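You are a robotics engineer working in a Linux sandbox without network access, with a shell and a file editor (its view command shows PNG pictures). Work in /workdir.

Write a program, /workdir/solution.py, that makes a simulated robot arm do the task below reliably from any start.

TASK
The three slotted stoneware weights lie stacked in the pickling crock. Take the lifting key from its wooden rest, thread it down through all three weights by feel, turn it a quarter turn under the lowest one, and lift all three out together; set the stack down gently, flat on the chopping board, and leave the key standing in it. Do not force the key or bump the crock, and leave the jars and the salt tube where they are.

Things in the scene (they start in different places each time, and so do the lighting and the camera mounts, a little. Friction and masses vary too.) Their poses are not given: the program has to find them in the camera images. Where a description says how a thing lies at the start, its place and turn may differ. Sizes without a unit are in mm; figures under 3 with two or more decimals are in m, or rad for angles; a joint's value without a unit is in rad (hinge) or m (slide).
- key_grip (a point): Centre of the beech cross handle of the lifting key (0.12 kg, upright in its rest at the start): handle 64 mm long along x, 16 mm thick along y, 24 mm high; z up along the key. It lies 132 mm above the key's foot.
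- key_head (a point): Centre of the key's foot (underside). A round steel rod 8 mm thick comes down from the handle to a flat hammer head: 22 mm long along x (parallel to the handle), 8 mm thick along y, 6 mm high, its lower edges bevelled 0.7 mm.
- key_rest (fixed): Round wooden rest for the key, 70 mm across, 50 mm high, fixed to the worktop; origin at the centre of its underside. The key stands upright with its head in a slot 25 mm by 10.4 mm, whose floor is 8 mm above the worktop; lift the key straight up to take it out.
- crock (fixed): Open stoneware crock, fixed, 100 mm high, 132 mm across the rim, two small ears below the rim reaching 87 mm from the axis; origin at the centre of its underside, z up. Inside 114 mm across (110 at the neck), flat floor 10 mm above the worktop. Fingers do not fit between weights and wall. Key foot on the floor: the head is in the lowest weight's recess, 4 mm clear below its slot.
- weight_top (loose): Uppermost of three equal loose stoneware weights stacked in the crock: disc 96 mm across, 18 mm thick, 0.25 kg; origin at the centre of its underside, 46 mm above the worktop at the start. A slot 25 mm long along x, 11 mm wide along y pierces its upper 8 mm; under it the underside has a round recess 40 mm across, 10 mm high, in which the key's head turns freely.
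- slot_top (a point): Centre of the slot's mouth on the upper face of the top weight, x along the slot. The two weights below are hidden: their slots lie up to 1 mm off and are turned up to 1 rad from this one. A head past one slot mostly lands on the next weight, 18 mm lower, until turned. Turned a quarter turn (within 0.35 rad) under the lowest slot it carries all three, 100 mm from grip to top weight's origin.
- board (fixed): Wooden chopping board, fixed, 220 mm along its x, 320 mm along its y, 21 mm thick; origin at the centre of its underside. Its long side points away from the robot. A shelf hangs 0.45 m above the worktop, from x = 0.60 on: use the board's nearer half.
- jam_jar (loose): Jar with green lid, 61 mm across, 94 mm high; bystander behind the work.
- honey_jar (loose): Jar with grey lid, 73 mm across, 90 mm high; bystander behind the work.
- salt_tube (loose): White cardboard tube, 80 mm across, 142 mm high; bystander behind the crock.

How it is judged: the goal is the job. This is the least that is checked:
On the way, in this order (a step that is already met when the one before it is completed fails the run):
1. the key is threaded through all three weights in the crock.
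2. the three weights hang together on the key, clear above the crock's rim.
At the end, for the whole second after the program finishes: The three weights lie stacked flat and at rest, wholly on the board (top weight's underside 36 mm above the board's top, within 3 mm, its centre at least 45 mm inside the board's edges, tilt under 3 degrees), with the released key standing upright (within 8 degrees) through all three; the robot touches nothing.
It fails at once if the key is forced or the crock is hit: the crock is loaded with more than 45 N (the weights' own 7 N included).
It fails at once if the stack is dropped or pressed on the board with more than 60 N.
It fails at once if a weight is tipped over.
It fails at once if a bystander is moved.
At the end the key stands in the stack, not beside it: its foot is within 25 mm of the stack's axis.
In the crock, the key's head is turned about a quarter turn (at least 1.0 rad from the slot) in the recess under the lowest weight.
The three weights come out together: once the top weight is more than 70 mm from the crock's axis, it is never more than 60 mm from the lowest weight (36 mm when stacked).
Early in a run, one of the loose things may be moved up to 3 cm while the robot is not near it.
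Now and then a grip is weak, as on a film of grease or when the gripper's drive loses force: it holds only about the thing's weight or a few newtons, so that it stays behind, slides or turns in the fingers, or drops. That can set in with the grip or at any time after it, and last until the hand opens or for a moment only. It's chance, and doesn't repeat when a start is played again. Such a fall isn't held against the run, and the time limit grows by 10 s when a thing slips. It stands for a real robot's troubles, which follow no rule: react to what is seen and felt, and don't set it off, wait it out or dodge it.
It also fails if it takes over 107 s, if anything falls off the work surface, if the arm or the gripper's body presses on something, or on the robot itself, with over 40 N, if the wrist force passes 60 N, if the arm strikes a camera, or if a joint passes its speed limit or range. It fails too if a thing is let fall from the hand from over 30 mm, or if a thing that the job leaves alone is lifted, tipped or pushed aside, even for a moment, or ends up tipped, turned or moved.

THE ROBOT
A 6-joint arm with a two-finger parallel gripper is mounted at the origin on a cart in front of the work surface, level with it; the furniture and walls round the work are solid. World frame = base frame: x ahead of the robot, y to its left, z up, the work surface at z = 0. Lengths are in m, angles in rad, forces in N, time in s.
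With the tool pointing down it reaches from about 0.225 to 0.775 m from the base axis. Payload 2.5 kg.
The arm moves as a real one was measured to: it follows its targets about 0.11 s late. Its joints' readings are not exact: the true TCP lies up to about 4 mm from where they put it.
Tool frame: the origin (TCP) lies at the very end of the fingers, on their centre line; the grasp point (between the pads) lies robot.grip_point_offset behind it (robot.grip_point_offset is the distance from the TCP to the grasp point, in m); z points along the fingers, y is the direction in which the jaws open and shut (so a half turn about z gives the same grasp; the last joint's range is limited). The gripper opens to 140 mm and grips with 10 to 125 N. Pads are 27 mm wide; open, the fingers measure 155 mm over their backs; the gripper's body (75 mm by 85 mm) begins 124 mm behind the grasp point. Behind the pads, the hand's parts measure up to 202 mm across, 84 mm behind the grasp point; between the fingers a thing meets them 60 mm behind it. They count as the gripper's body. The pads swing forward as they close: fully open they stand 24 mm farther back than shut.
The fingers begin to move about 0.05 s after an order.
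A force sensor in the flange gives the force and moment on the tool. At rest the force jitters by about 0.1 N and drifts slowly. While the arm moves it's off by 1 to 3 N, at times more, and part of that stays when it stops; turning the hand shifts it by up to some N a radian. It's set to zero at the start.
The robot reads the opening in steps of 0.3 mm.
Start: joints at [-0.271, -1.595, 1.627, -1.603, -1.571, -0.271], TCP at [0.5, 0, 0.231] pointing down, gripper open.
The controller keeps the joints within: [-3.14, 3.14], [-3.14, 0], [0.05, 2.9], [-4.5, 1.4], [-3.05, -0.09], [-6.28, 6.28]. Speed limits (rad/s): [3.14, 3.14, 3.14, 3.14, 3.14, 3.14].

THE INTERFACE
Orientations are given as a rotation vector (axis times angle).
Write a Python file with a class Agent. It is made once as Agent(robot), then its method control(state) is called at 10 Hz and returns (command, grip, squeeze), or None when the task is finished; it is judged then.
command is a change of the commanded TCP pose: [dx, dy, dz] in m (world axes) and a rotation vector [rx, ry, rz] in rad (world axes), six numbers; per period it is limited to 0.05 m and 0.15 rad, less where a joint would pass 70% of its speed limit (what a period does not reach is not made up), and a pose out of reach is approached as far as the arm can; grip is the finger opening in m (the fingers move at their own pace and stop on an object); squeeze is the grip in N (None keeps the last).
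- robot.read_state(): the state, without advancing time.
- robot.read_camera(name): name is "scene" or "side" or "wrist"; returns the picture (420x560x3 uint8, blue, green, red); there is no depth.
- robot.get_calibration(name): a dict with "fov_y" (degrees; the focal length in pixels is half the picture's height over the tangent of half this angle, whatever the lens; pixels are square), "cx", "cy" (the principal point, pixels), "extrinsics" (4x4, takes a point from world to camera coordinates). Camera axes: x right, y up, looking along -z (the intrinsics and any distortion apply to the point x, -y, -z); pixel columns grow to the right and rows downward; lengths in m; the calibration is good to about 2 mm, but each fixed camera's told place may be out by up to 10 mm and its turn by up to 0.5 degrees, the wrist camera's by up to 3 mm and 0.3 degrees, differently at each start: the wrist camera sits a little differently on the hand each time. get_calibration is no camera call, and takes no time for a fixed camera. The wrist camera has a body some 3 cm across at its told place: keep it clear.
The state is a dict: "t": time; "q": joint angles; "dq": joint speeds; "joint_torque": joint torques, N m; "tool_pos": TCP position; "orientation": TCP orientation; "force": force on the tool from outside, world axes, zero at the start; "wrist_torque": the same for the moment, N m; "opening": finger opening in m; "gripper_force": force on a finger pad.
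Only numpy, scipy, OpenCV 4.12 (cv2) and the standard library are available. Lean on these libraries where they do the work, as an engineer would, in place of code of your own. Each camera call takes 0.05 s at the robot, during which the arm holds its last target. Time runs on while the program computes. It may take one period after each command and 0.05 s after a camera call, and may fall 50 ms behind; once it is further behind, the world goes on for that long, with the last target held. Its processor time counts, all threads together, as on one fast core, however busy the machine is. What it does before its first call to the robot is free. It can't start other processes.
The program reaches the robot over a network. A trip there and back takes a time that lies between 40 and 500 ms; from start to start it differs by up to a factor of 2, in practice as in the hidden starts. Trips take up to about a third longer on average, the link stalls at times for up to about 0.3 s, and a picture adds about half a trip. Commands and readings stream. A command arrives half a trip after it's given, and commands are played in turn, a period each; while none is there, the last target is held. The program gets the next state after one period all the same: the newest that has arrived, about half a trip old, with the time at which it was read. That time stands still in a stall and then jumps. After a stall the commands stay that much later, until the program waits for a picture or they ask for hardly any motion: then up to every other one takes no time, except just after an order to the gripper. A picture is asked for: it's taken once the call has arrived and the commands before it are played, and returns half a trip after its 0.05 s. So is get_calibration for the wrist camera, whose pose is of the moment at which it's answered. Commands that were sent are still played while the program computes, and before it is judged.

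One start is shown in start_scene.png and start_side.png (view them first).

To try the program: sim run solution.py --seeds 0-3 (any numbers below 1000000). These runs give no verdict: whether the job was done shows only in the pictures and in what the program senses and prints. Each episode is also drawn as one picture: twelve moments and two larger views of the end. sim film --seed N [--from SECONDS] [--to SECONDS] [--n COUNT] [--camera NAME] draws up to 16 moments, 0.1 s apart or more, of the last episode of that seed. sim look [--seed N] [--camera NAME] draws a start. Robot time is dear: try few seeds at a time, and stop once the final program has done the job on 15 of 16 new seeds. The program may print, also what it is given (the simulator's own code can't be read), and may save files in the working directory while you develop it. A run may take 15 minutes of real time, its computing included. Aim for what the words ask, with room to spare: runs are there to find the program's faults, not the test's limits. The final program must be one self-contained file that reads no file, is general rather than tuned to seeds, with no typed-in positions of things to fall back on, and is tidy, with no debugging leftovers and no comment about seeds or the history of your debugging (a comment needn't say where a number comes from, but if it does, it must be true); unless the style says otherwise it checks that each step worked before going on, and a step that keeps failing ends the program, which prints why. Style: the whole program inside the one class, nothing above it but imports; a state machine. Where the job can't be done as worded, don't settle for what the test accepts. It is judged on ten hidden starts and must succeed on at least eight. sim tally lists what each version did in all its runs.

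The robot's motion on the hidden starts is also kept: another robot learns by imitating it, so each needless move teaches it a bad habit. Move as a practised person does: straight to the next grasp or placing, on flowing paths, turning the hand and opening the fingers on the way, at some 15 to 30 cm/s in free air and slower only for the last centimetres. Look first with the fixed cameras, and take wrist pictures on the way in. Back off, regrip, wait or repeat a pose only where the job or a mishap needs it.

View /workdir/start_scene.png

View /workdir/start_side.png

```bash
cd /workdir; ls -la; sim --help; sim run --help; sim film --help; sim look --help; nproc; python3 -V
```

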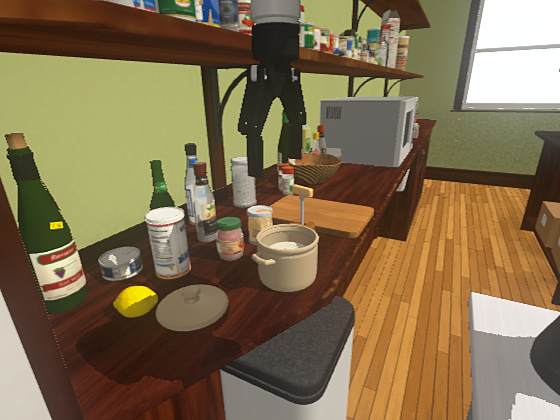

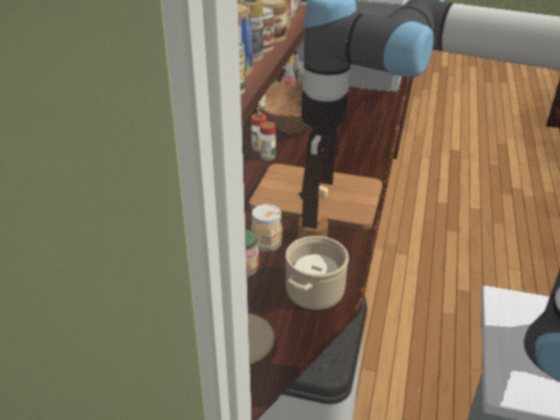

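```text
total 668
drwxr-xr-x  3 agent agent   4096 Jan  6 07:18 .
drwxr-xr-x 23 root  root    4096 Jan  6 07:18 ..
drwxr-xr-x  2 agent agent   4096 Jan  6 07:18 pics
-rw-r--r--  1 agent agent 341435 Jan  1  1970 start_scene.png
-rw-r--r--  1 agent agent 325714 Jan  1  1970 start_side.png
usage: sim [-h] {run,look,film,tally} ...

positional arguments:
  {run,look,film,tally}

options:
  -h, --help            show this help message and exit
usage: sim run [-h] [--seeds SEEDS] [--film] program

positional arguments:
  program

options:
  -h, --help     show this help message and exit
  --seeds SEEDS
  --film
usage: sim film [-h] [--seed SEED] [--from START] [--to STOP] [--n N]
                [--camera CAMERA]

options:
  -h, --help       show this help message and exit
  --seed SEED
  --from START
  --to STOP
  --n N
  --camera CAMERA
usage: sim look [-h] [--seed SEED] [--camera CAMERA]

options:
  -h, --help       show this help message and exit
  --seed SEED
  --camera CAMERA
4
Python 3.13.15
```

```bash
cd /workdir; mkdir -p data; cat > probe.py <<'E'
import numpy as np, cv2, pickle, time, os
class Agent:
    def __init__(s, robot):
        s.r=robot; s.n=0
        print([a for a in dir(robot) if not a.startswith('_')], robot.grip_point_offset)
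    def control(s, st):
        d={'st':st}
        print(st)
        for c in ('scene','side','wrist'):
            d[c]=s.r.read_camera(c); d[c+'_cal']=s.r.get_calibration(c)
            print(c,d[c+'_cal'], s.r.read_state()['t'])
        k=len(os.listdir('data'))
        pickle.dump(d,open(f'data/p{k}_{os.getpid()}.pk','wb'))
        return None
E
sim run probe.py --seeds 0-3; ls data pics
```

```text
seed 0: ran (2.44 s)
  peaks (forces smoothed over 0.04 s; joint_speed as a share of its limit): {'wrist_N': 0.02, 'joint_speed': 0.0}
  printed:
    ['IKError', 'get_calibration', 'grip_point_offset', 'read_camera', 'read_state'] 0.0188
    {'t': 0.0, 'q': array([-0.271308, -1.5945  ,  1.6272  , -1.6035  , -1.5708  , -0.271308]), 'dq': array([ 4.67997316e-04, -1.13256844e-05, -6.74990869e-04, -2.07197126e-04,
           -2.12822698e-04, -2.52362825e-04]), 'joint_torque': array([ 6.54005061e-03, -2.23432803e+01, -2.37262453e+01, -2.65813093e+00,
           -1.57692414e-03,  2.62570174e-03]), 'tool_pos': array([5.00008455e-01, 5.82145161e-07, 2.31198861e-01]), 'orientation': array([ 3.14158813e+00, -1.05985830e-11,  4.01252228e-06]), 'force': array([0., 0., 0.]), 'wrist_torque': array([-4.73592192e-05, -6.66359344e-04,  4.03087697e-04]), 'gripper_force': 0.0, 'opening': 0.140007}
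    scene {'fov_y': 66.78323331332888, 'cx': 278.0434607204484, 'cy': 210.62288283485105, 'extrinsics': array([[-0.88818796, -0.4588741 , -0.02359459,  0.43089033],
           [ 0.13680845, -0.31312718,  0.93980573, -0.23816463],
           [-0.43864062,  0.8314962 ,  0.34089365, -0.45239023],
           [ 0.        ,  0.        ,  0.        ,  1.        ]])} 0.225
    side {'fov_y': 39.359300500912916, 'cx': 289.300147360072, 'cy': 204.81187717178017, 'extrinsics': array([[-0.96729289, -0.25348704, -0.00942277,  0.53115953],
           [ 0.13329115, -0.5395351 ,  0.8313455 , -0.26705935],
           [-0.21581923,  0.80289862,  0.55567604, -1.10411289],
           [ 0.        ,  0.        ,  0.        ,  1.        ]])} 0.55
    wrist {'fov_y': 70.9905293957136, 'cx': 281.9865792889471, 'cy': 210.23520657854516, 'extrinsics': array([[ 1.80878608e-04, -9.99999602e-01, -8.74054458e-04,
            -1.23207073e-02],
           [ 9.78609186e-01,  3.56826922e-04, -2.05727814e-01,
            -4.63241006e-01],
           [ 2.05728044e-01, -8.18145961e-04,  9.78608861e-01,
            -5.63013348e-01],
           [ 0.00000000e+00,  0.00000000e+00,  0.00000000e+00,
             1.00000000e+00]])} 1.0583
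seed 1: ran (2.03 s)
  peaks (forces smoothed over 0.04 s; joint_speed as a share of its limit): {'wrist_N': 0.02, 'joint_speed': 0.0}
  printed:
    ['IKError', 'get_calibration', 'grip_point_offset', 'read_camera', 'read_state'] 0.0188
    {'t': 0.0, 'q': array([-0.271296, -1.5945  ,  1.6272  , -1.6035  , -1.5708  , -0.271296]), 'dq': array([ 5.73547587e-05,  2.78148679e-04, -5.87407891e-04,  1.52322804e-05,
            9.29867358e-04,  2.65773780e-04]), 'joint_torque': array([ 7.96454823e-03, -2.23518942e+01, -2.37229941e+01, -2.65715539e+00,
            5.68199869e-03,  6.11533132e-03]), 'tool_pos': array([5.00008455e-01, 6.58224662e-06, 2.31198861e-01]), 'orientation': array([ 3.14158813e+00, -1.05986034e-11,  4.01260754e-06]), 'force': array([0., 0., 0.]), 'wrist_torque': array([0.00772348, 0.00514869, 0.00291029]), 'gripper_force': 0.0, 'opening': 0.140007}
    scene {'fov_y': 66.78323331332888, 'cx': 278.0434607204484, 'cy': 210.62288283485105, 'extrinsics': array([[-0.86587411, -0.50022697, -0.0059155 ,  0.46511072],
           [ 0.16943958, -0.30437842,  0.93736013, -0.24465259],
           [-0.47069337,  0.81063355,  0.34831164, -0.4449219 ],
           [ 0.        ,  0.        ,  0.        ,  1.        ]])} 0.15
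    side {'fov_y': 39.359300500912916, 'cx': 289.300147360072, 'cy': 204.81187717178017, 'extrinsics': array([[-0.97196629, -0.235069  , -0.00490847,  0.53105519],
           [ 0.1295501 , -0.55285349,  0.82314627, -0.2665801 ],
           [-0.19620983,  0.79943454,  0.56780817, -1.1310067 ],
           [ 0.        ,  0.        ,  0.        ,  1.        ]])} 0.375
    wrist {'fov_y': 70.9905293957136, 'cx': 281.9865792889471, 'cy': 210.23520657854516, 'extrinsics': array([[ 1.80905748e-04, -9.99999602e-01, -8.74042612e-04,
            -1.23224117e-02],
           [ 9.78609169e-01,  3.56851113e-04, -2.05727896e-01,
            -4.63240720e-01],
           [ 2.05728126e-01, -8.18128755e-04,  9.78608844e-01,
            -5.63013627e-01],
           [ 0.00000000e+00,  0.00000000e+00,  0.00000000e+00,
             1.00000000e+00]])} 0.6833
seed 2: ran (2.02 s)
  peaks (forces smoothed over 0.04 s; joint_speed as a share of its limit): {'wrist_N': 0.02, 'joint_speed': 0.0}
  printed:
    ['IKError', 'get_calibration', 'grip_point_offset', 'read_camera', 'read_state'] 0.0188
    {'t': 0.0, 'q': array([-0.271296, -1.5945  ,  1.6272  , -1.6035  , -1.5708  , -0.271296]), 'dq': array([-1.66970518e-05, -9.26044293e-05,  2.97300008e-04,  2.54199323e-04,
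            6.42132879e-04, -6.89003838e-04]), 'joint_torque': array([ 6.56364890e-03, -2.23576846e+01, -2.37265020e+01, -2.65826188e+00,
           -9.80869197e-04, -4.73370510e-03]), 'tool_pos': array([5.00008455e-01, 6.58224662e-06, 2.31198861e-01]), 'orientation': array([ 3.14158813e+00, -1.05986034e-11,  4.01260754e-06]), 'force': array([0., 0., 0.]), 'wrist_torque': array([-0.00011856,  0.00112205,  0.00084613]), 'gripper_force': 0.0, 'opening': 0.140007}
    scene {'fov_y': 66.78323331332888, 'cx': 278.0434607204484, 'cy': 210.62288283485105, 'extrinsics': array([[-0.87344628, -0.48691912,  0.00116399,  0.42830874],
           [ 0.17349678, -0.30898696,  0.93510744, -0.24875529],
           [-0.45496204,  0.81696807,  0.35436241, -0.45355839],
           [ 0.        ,  0.        ,  0.        ,  1.        ]])} 0.1583
    side {'fov_y': 39.359300500912916, 'cx': 289.300147360072, 'cy': 204.81187717178017, 'extrinsics': array([[-0.96677424, -0.25447945, -0.02424416,  0.56839084],
           [ 0.12548652, -0.55506556,  0.82228666, -0.26130583],
           [-0.22271216,  0.79192325,  0.56855683, -1.11049942],
           [ 0.        ,  0.        ,  0.        ,  1.        ]])} 0.3667
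    wrist {'fov_y': 70.9905293957136, 'cx': 281.9865792889471, 'cy': 210.23520657854516, 'extrinsics': array([[ 1.80932481e-04, -9.99999602e-01, -8.74053647e-04,
            -1.23220716e-02],
           [ 9.78609183e-01,  3.56879490e-04, -2.05727830e-01,
            -4.63241478e-01],
           [ 2.05728060e-01, -8.18134079e-04,  9.78608857e-01,
            -5.63013116e-01],
           [ 0.00000000e+00,  0.00000000e+00,  0.00000000e+00,
             1.00000000e+00]])} 0.675
seed 3: ran (2.05 s)
  peaks (forces smoothed over 0.04 s; joint_speed as a share of its limit): {'wrist_N': 0.02, 'joint_speed': 0.0}
  printed:
    ['IKError', 'get_calibration', 'grip_point_offset', 'read_camera', 'read_state'] 0.0188
    {'t': 0.0, 'q': array([-0.271296, -1.5945  ,  1.6272  , -1.6035  , -1.5708  , -0.271296]), 'dq': array([-1.14490653e-04,  4.70167714e-04, -1.53347779e-05,  3.72405887e-04,
            1.65007634e-04, -5.49553370e-04]), 'joint_torque': array([ 1.06566776e-03, -2.23674130e+01, -2.37279819e+01, -2.65089218e+00,
            2.11894149e-03, -9.43900677e-04]), 'tool_pos': array([5.00008455e-01, 6.58224662e-06, 2.31198861e-01]), 'orientation': array([ 3.14158813e+00, -1.05986034e-11,  4.01260754e-06]), 'force': array([0., 0., 0.]), 'wrist_torque': array([-0.00608027,  0.00095234,  0.00463514]), 'gripper_force': 0.0, 'opening': 0.140007}
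    scene {'fov_y': 66.78323331332888, 'cx': 278.0434607204484, 'cy': 210.62288283485105, 'extrinsics': array([[-0.86761069, -0.49679298,  0.02117611,  0.43974587],
           [ 0.18635871, -0.28538798,  0.94011921, -0.26800268],
           [-0.46100122,  0.81960383,  0.34018737, -0.45489525],
           [ 0.        ,  0.        ,  0.        ,  1.        ]])} 0.1583
    side {'fov_y': 39.359300500912916, 'cx': 289.300147360072, 'cy': 204.81187717178017, 'extrinsics': array([[-0.95641394, -0.29109518,  0.02315089,  0.53291735],
           [ 0.18370139, -0.53814307,  0.82259093, -0.2896875 ],
           [-0.22699376,  0.79099029,  0.56816212, -1.11142355],
           [ 0.        ,  0.        ,  0.        ,  1.        ]])} 0.3667
    wrist {'fov_y': 70.9905293957136, 'cx': 281.9865792889471, 'cy': 210.23520657854516, 'extrinsics': array([[ 1.81082541e-04, -9.99999602e-01, -8.74190403e-04,
            -1.23209480e-02],
           [ 9.78609146e-01,  3.57054623e-04, -2.05728007e-01,
            -4.63240563e-01],
           [ 2.05728237e-01, -8.18236973e-04,  9.78608820e-01,
            -5.63013537e-01],
           [ 0.00000000e+00,  0.00000000e+00,  0.00000000e+00,
             1.00000000e+00]])} 0.6917
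4 run
data:
p0_866.pk
p1_867.pk
p2_868.pk
p3_865.pk

pics:
```

```bash
cd /workdir; ls -la data pics; python3 -c "
import pickle,glob,cv2,numpy as np
rows=[]
for f in sorted(glob.glob('data/p*.pk')):
    d=pickle.load(open(f,'rb'))
    rows.append(np.hstack([d[c] for c in ('scene','side','wrist')]))
    for c in ('scene','side','wrist'): print(c,np.linalg.inv(d[c+'_cal']['extrinsics'])[:3,3])
cv2.imwrite('v.png',np.vstack(rows))
"
```

View /workdir/v.png

```text
data:
total 8296
drwxr-xr-x 2 agent agent    4096 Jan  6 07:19 .
drwxr-xr-x 4 agent agent    4096 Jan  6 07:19 ..
-rw-r--r-- 1 agent agent 2118368 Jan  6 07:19 p0_866.pk
-rw-r--r-- 1 agent agent 2118368 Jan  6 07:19 p1_867.pk
-rw-r--r-- 1 agent agent 2118368 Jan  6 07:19 p2_868.pk
-rw-r--r-- 1 agent agent 2118368 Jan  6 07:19 p3_865.pk

pics:
total 8
drwxr-xr-x 2 agent agent 4096 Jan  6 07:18 .
drwxr-xr-x 4 agent agent 4096 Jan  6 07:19 ..
scene [0.21091107 0.5022323  0.39283842]
side [0.33497426 0.87903223 0.86003048]
wrist [ 0.56916219 -0.01261737  0.45565719]
scene [0.22176558 0.5148118  0.39739198]
side [0.31061937 0.87836159 0.85742556]
wrist [ 0.56916147 -0.01261622  0.45565768]
scene [0.23475938 0.51886258 0.38705042]
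side [0.32878859 0.88162069 0.86423593]
wrist [ 0.56916158 -0.01261772  0.45565781]
scene [0.21685781 0.49930935 0.38821212]
side [0.31109469 0.87704489 0.84055267]
wrist [ 0.56916177 -0.01261603  0.45565752]
```

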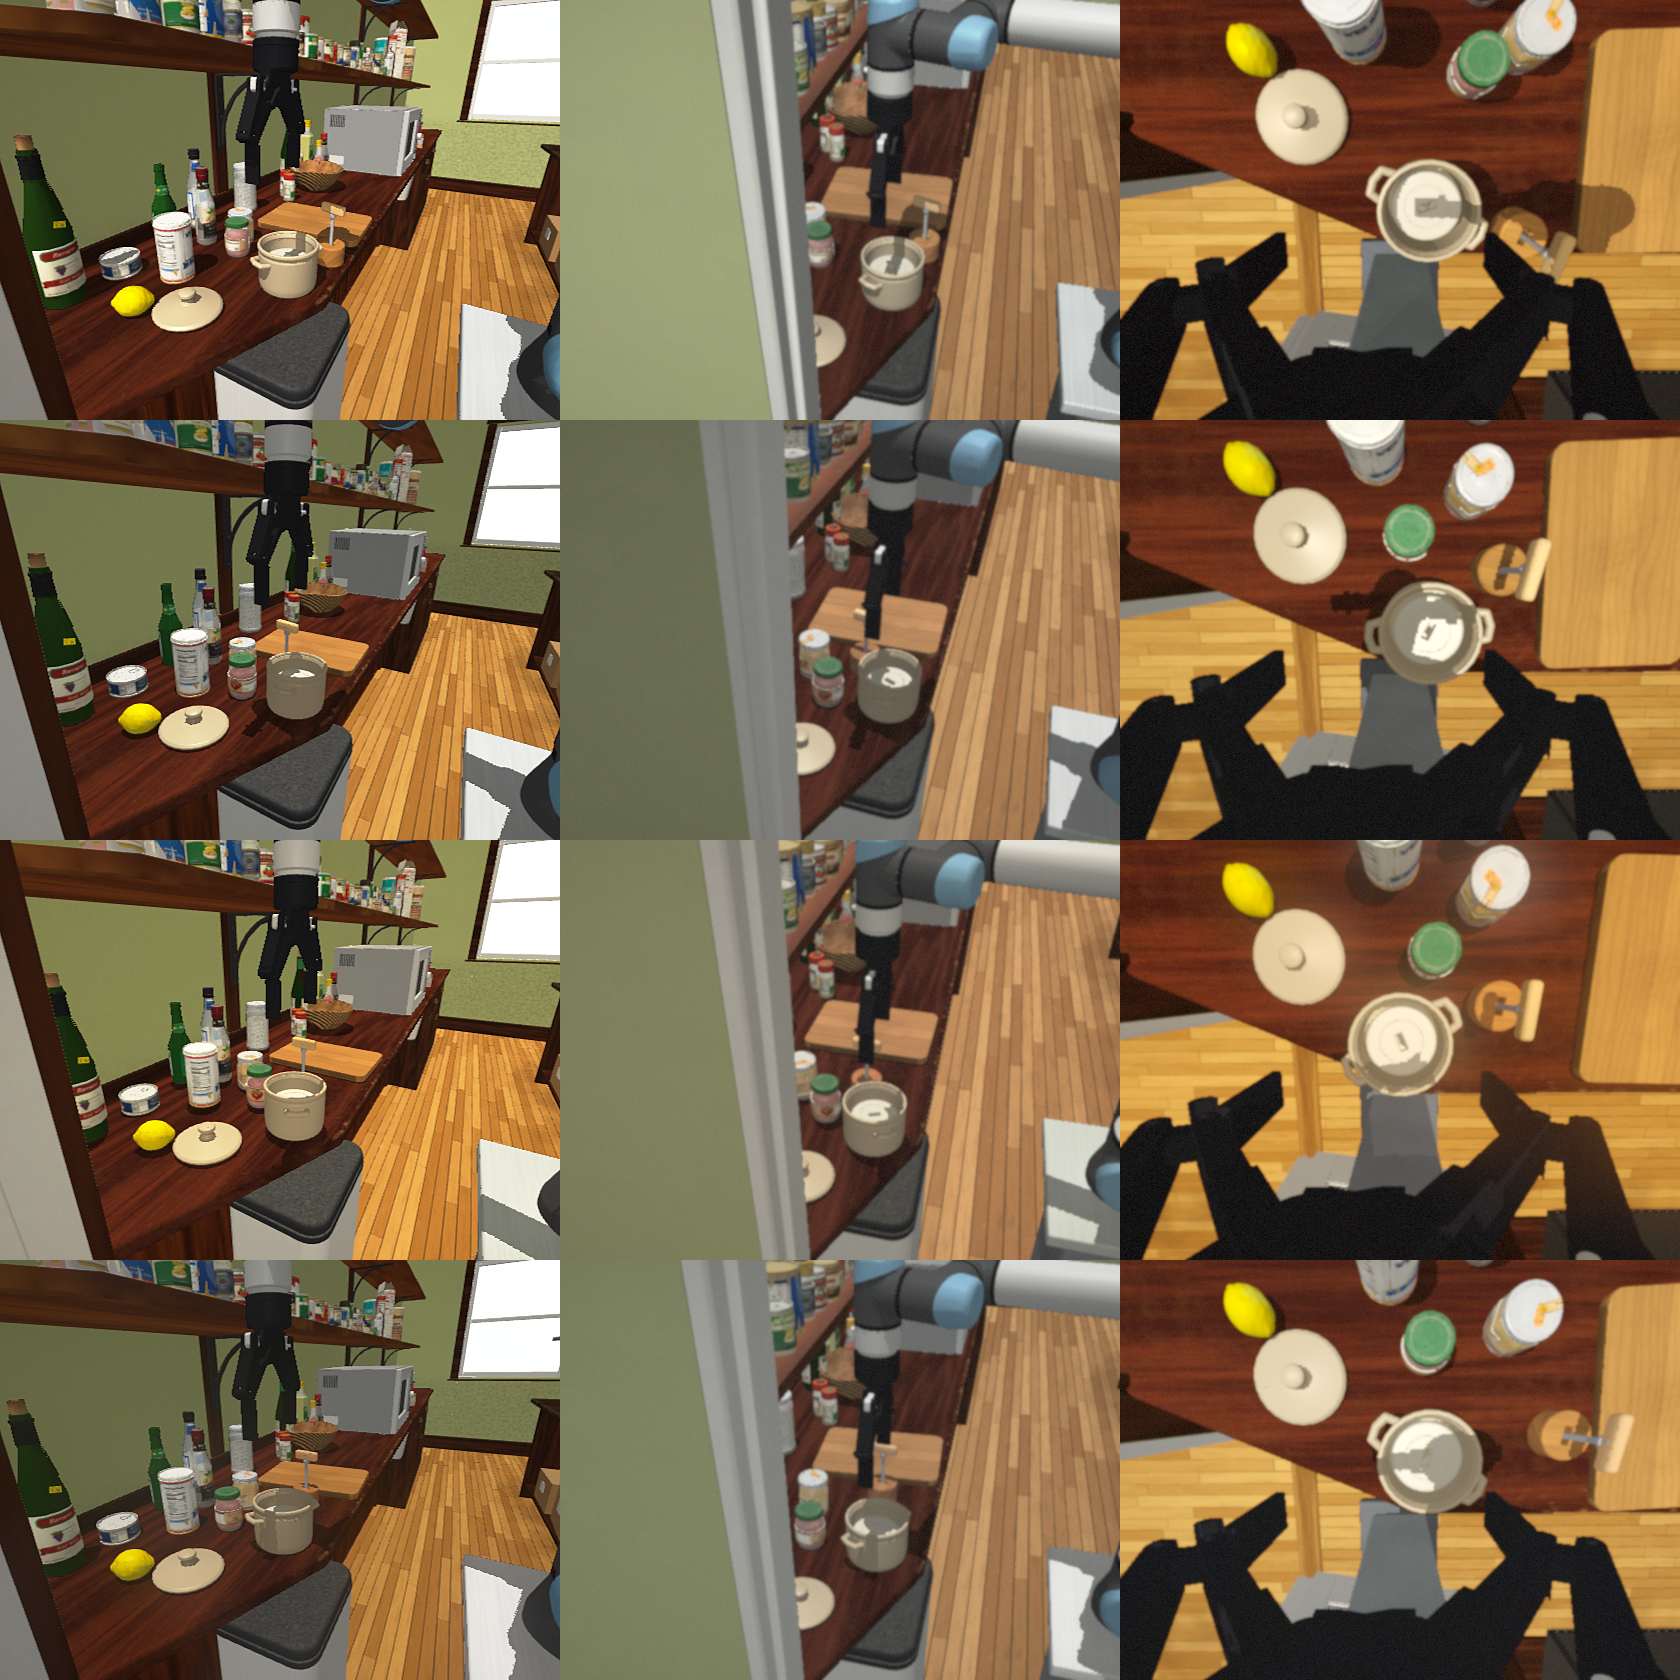

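```bash
cd /workdir; sed -i '/print/d' probe.py; sed -i 's/k=len.*/k=int(time.time()*1000)%10**8/' probe.py; sim run probe.py --seeds 4-19 | tail -3; python3 -c "
import pickle,glob,cv2,numpy as np
fs=sorted(glob.glob('data/p*.pk'),key=lambda f:int(f[6:].split('_')[0]))
D=[pickle.load(open(f,'rb')) for f in fs]
pickle.dump(D,open('starts.pk','wb'))
cv2.imwrite('v.png',np.vstack([np.hstack([d['wrist'][:340] for d in D[4+i*4:8+i*4]]) for i in range(4)]))
cv2.imwrite('v2.png',np.vstack([np.hstack([cv2.resize(d['wrist'][100:280,220:520],None,fx=3,fy=3,interpolation=cv2.INTER_CUBIC) for d in D[i*2:2+i*2]]) for i in range(2)]))
cv2.imwrite('v3.png',np.vstack([np.hstack([cv2.resize(d['scene'][170:320,200:400],None,fx=2,fy=2,interpolation=cv2.INTER_CUBIC) for d in D[i*4:4+i*4]]) for i in range(5)]))
"
```

View /workdir/v.png

View /workdir/v2.png

View /workdir/v3.png

```text
seed 19: ran (2.51 s)
  peaks (forces smoothed over 0.04 s; joint_speed as a share of its limit): {'wrist_N': 0.02, 'joint_speed': 0.0}
16 run
```

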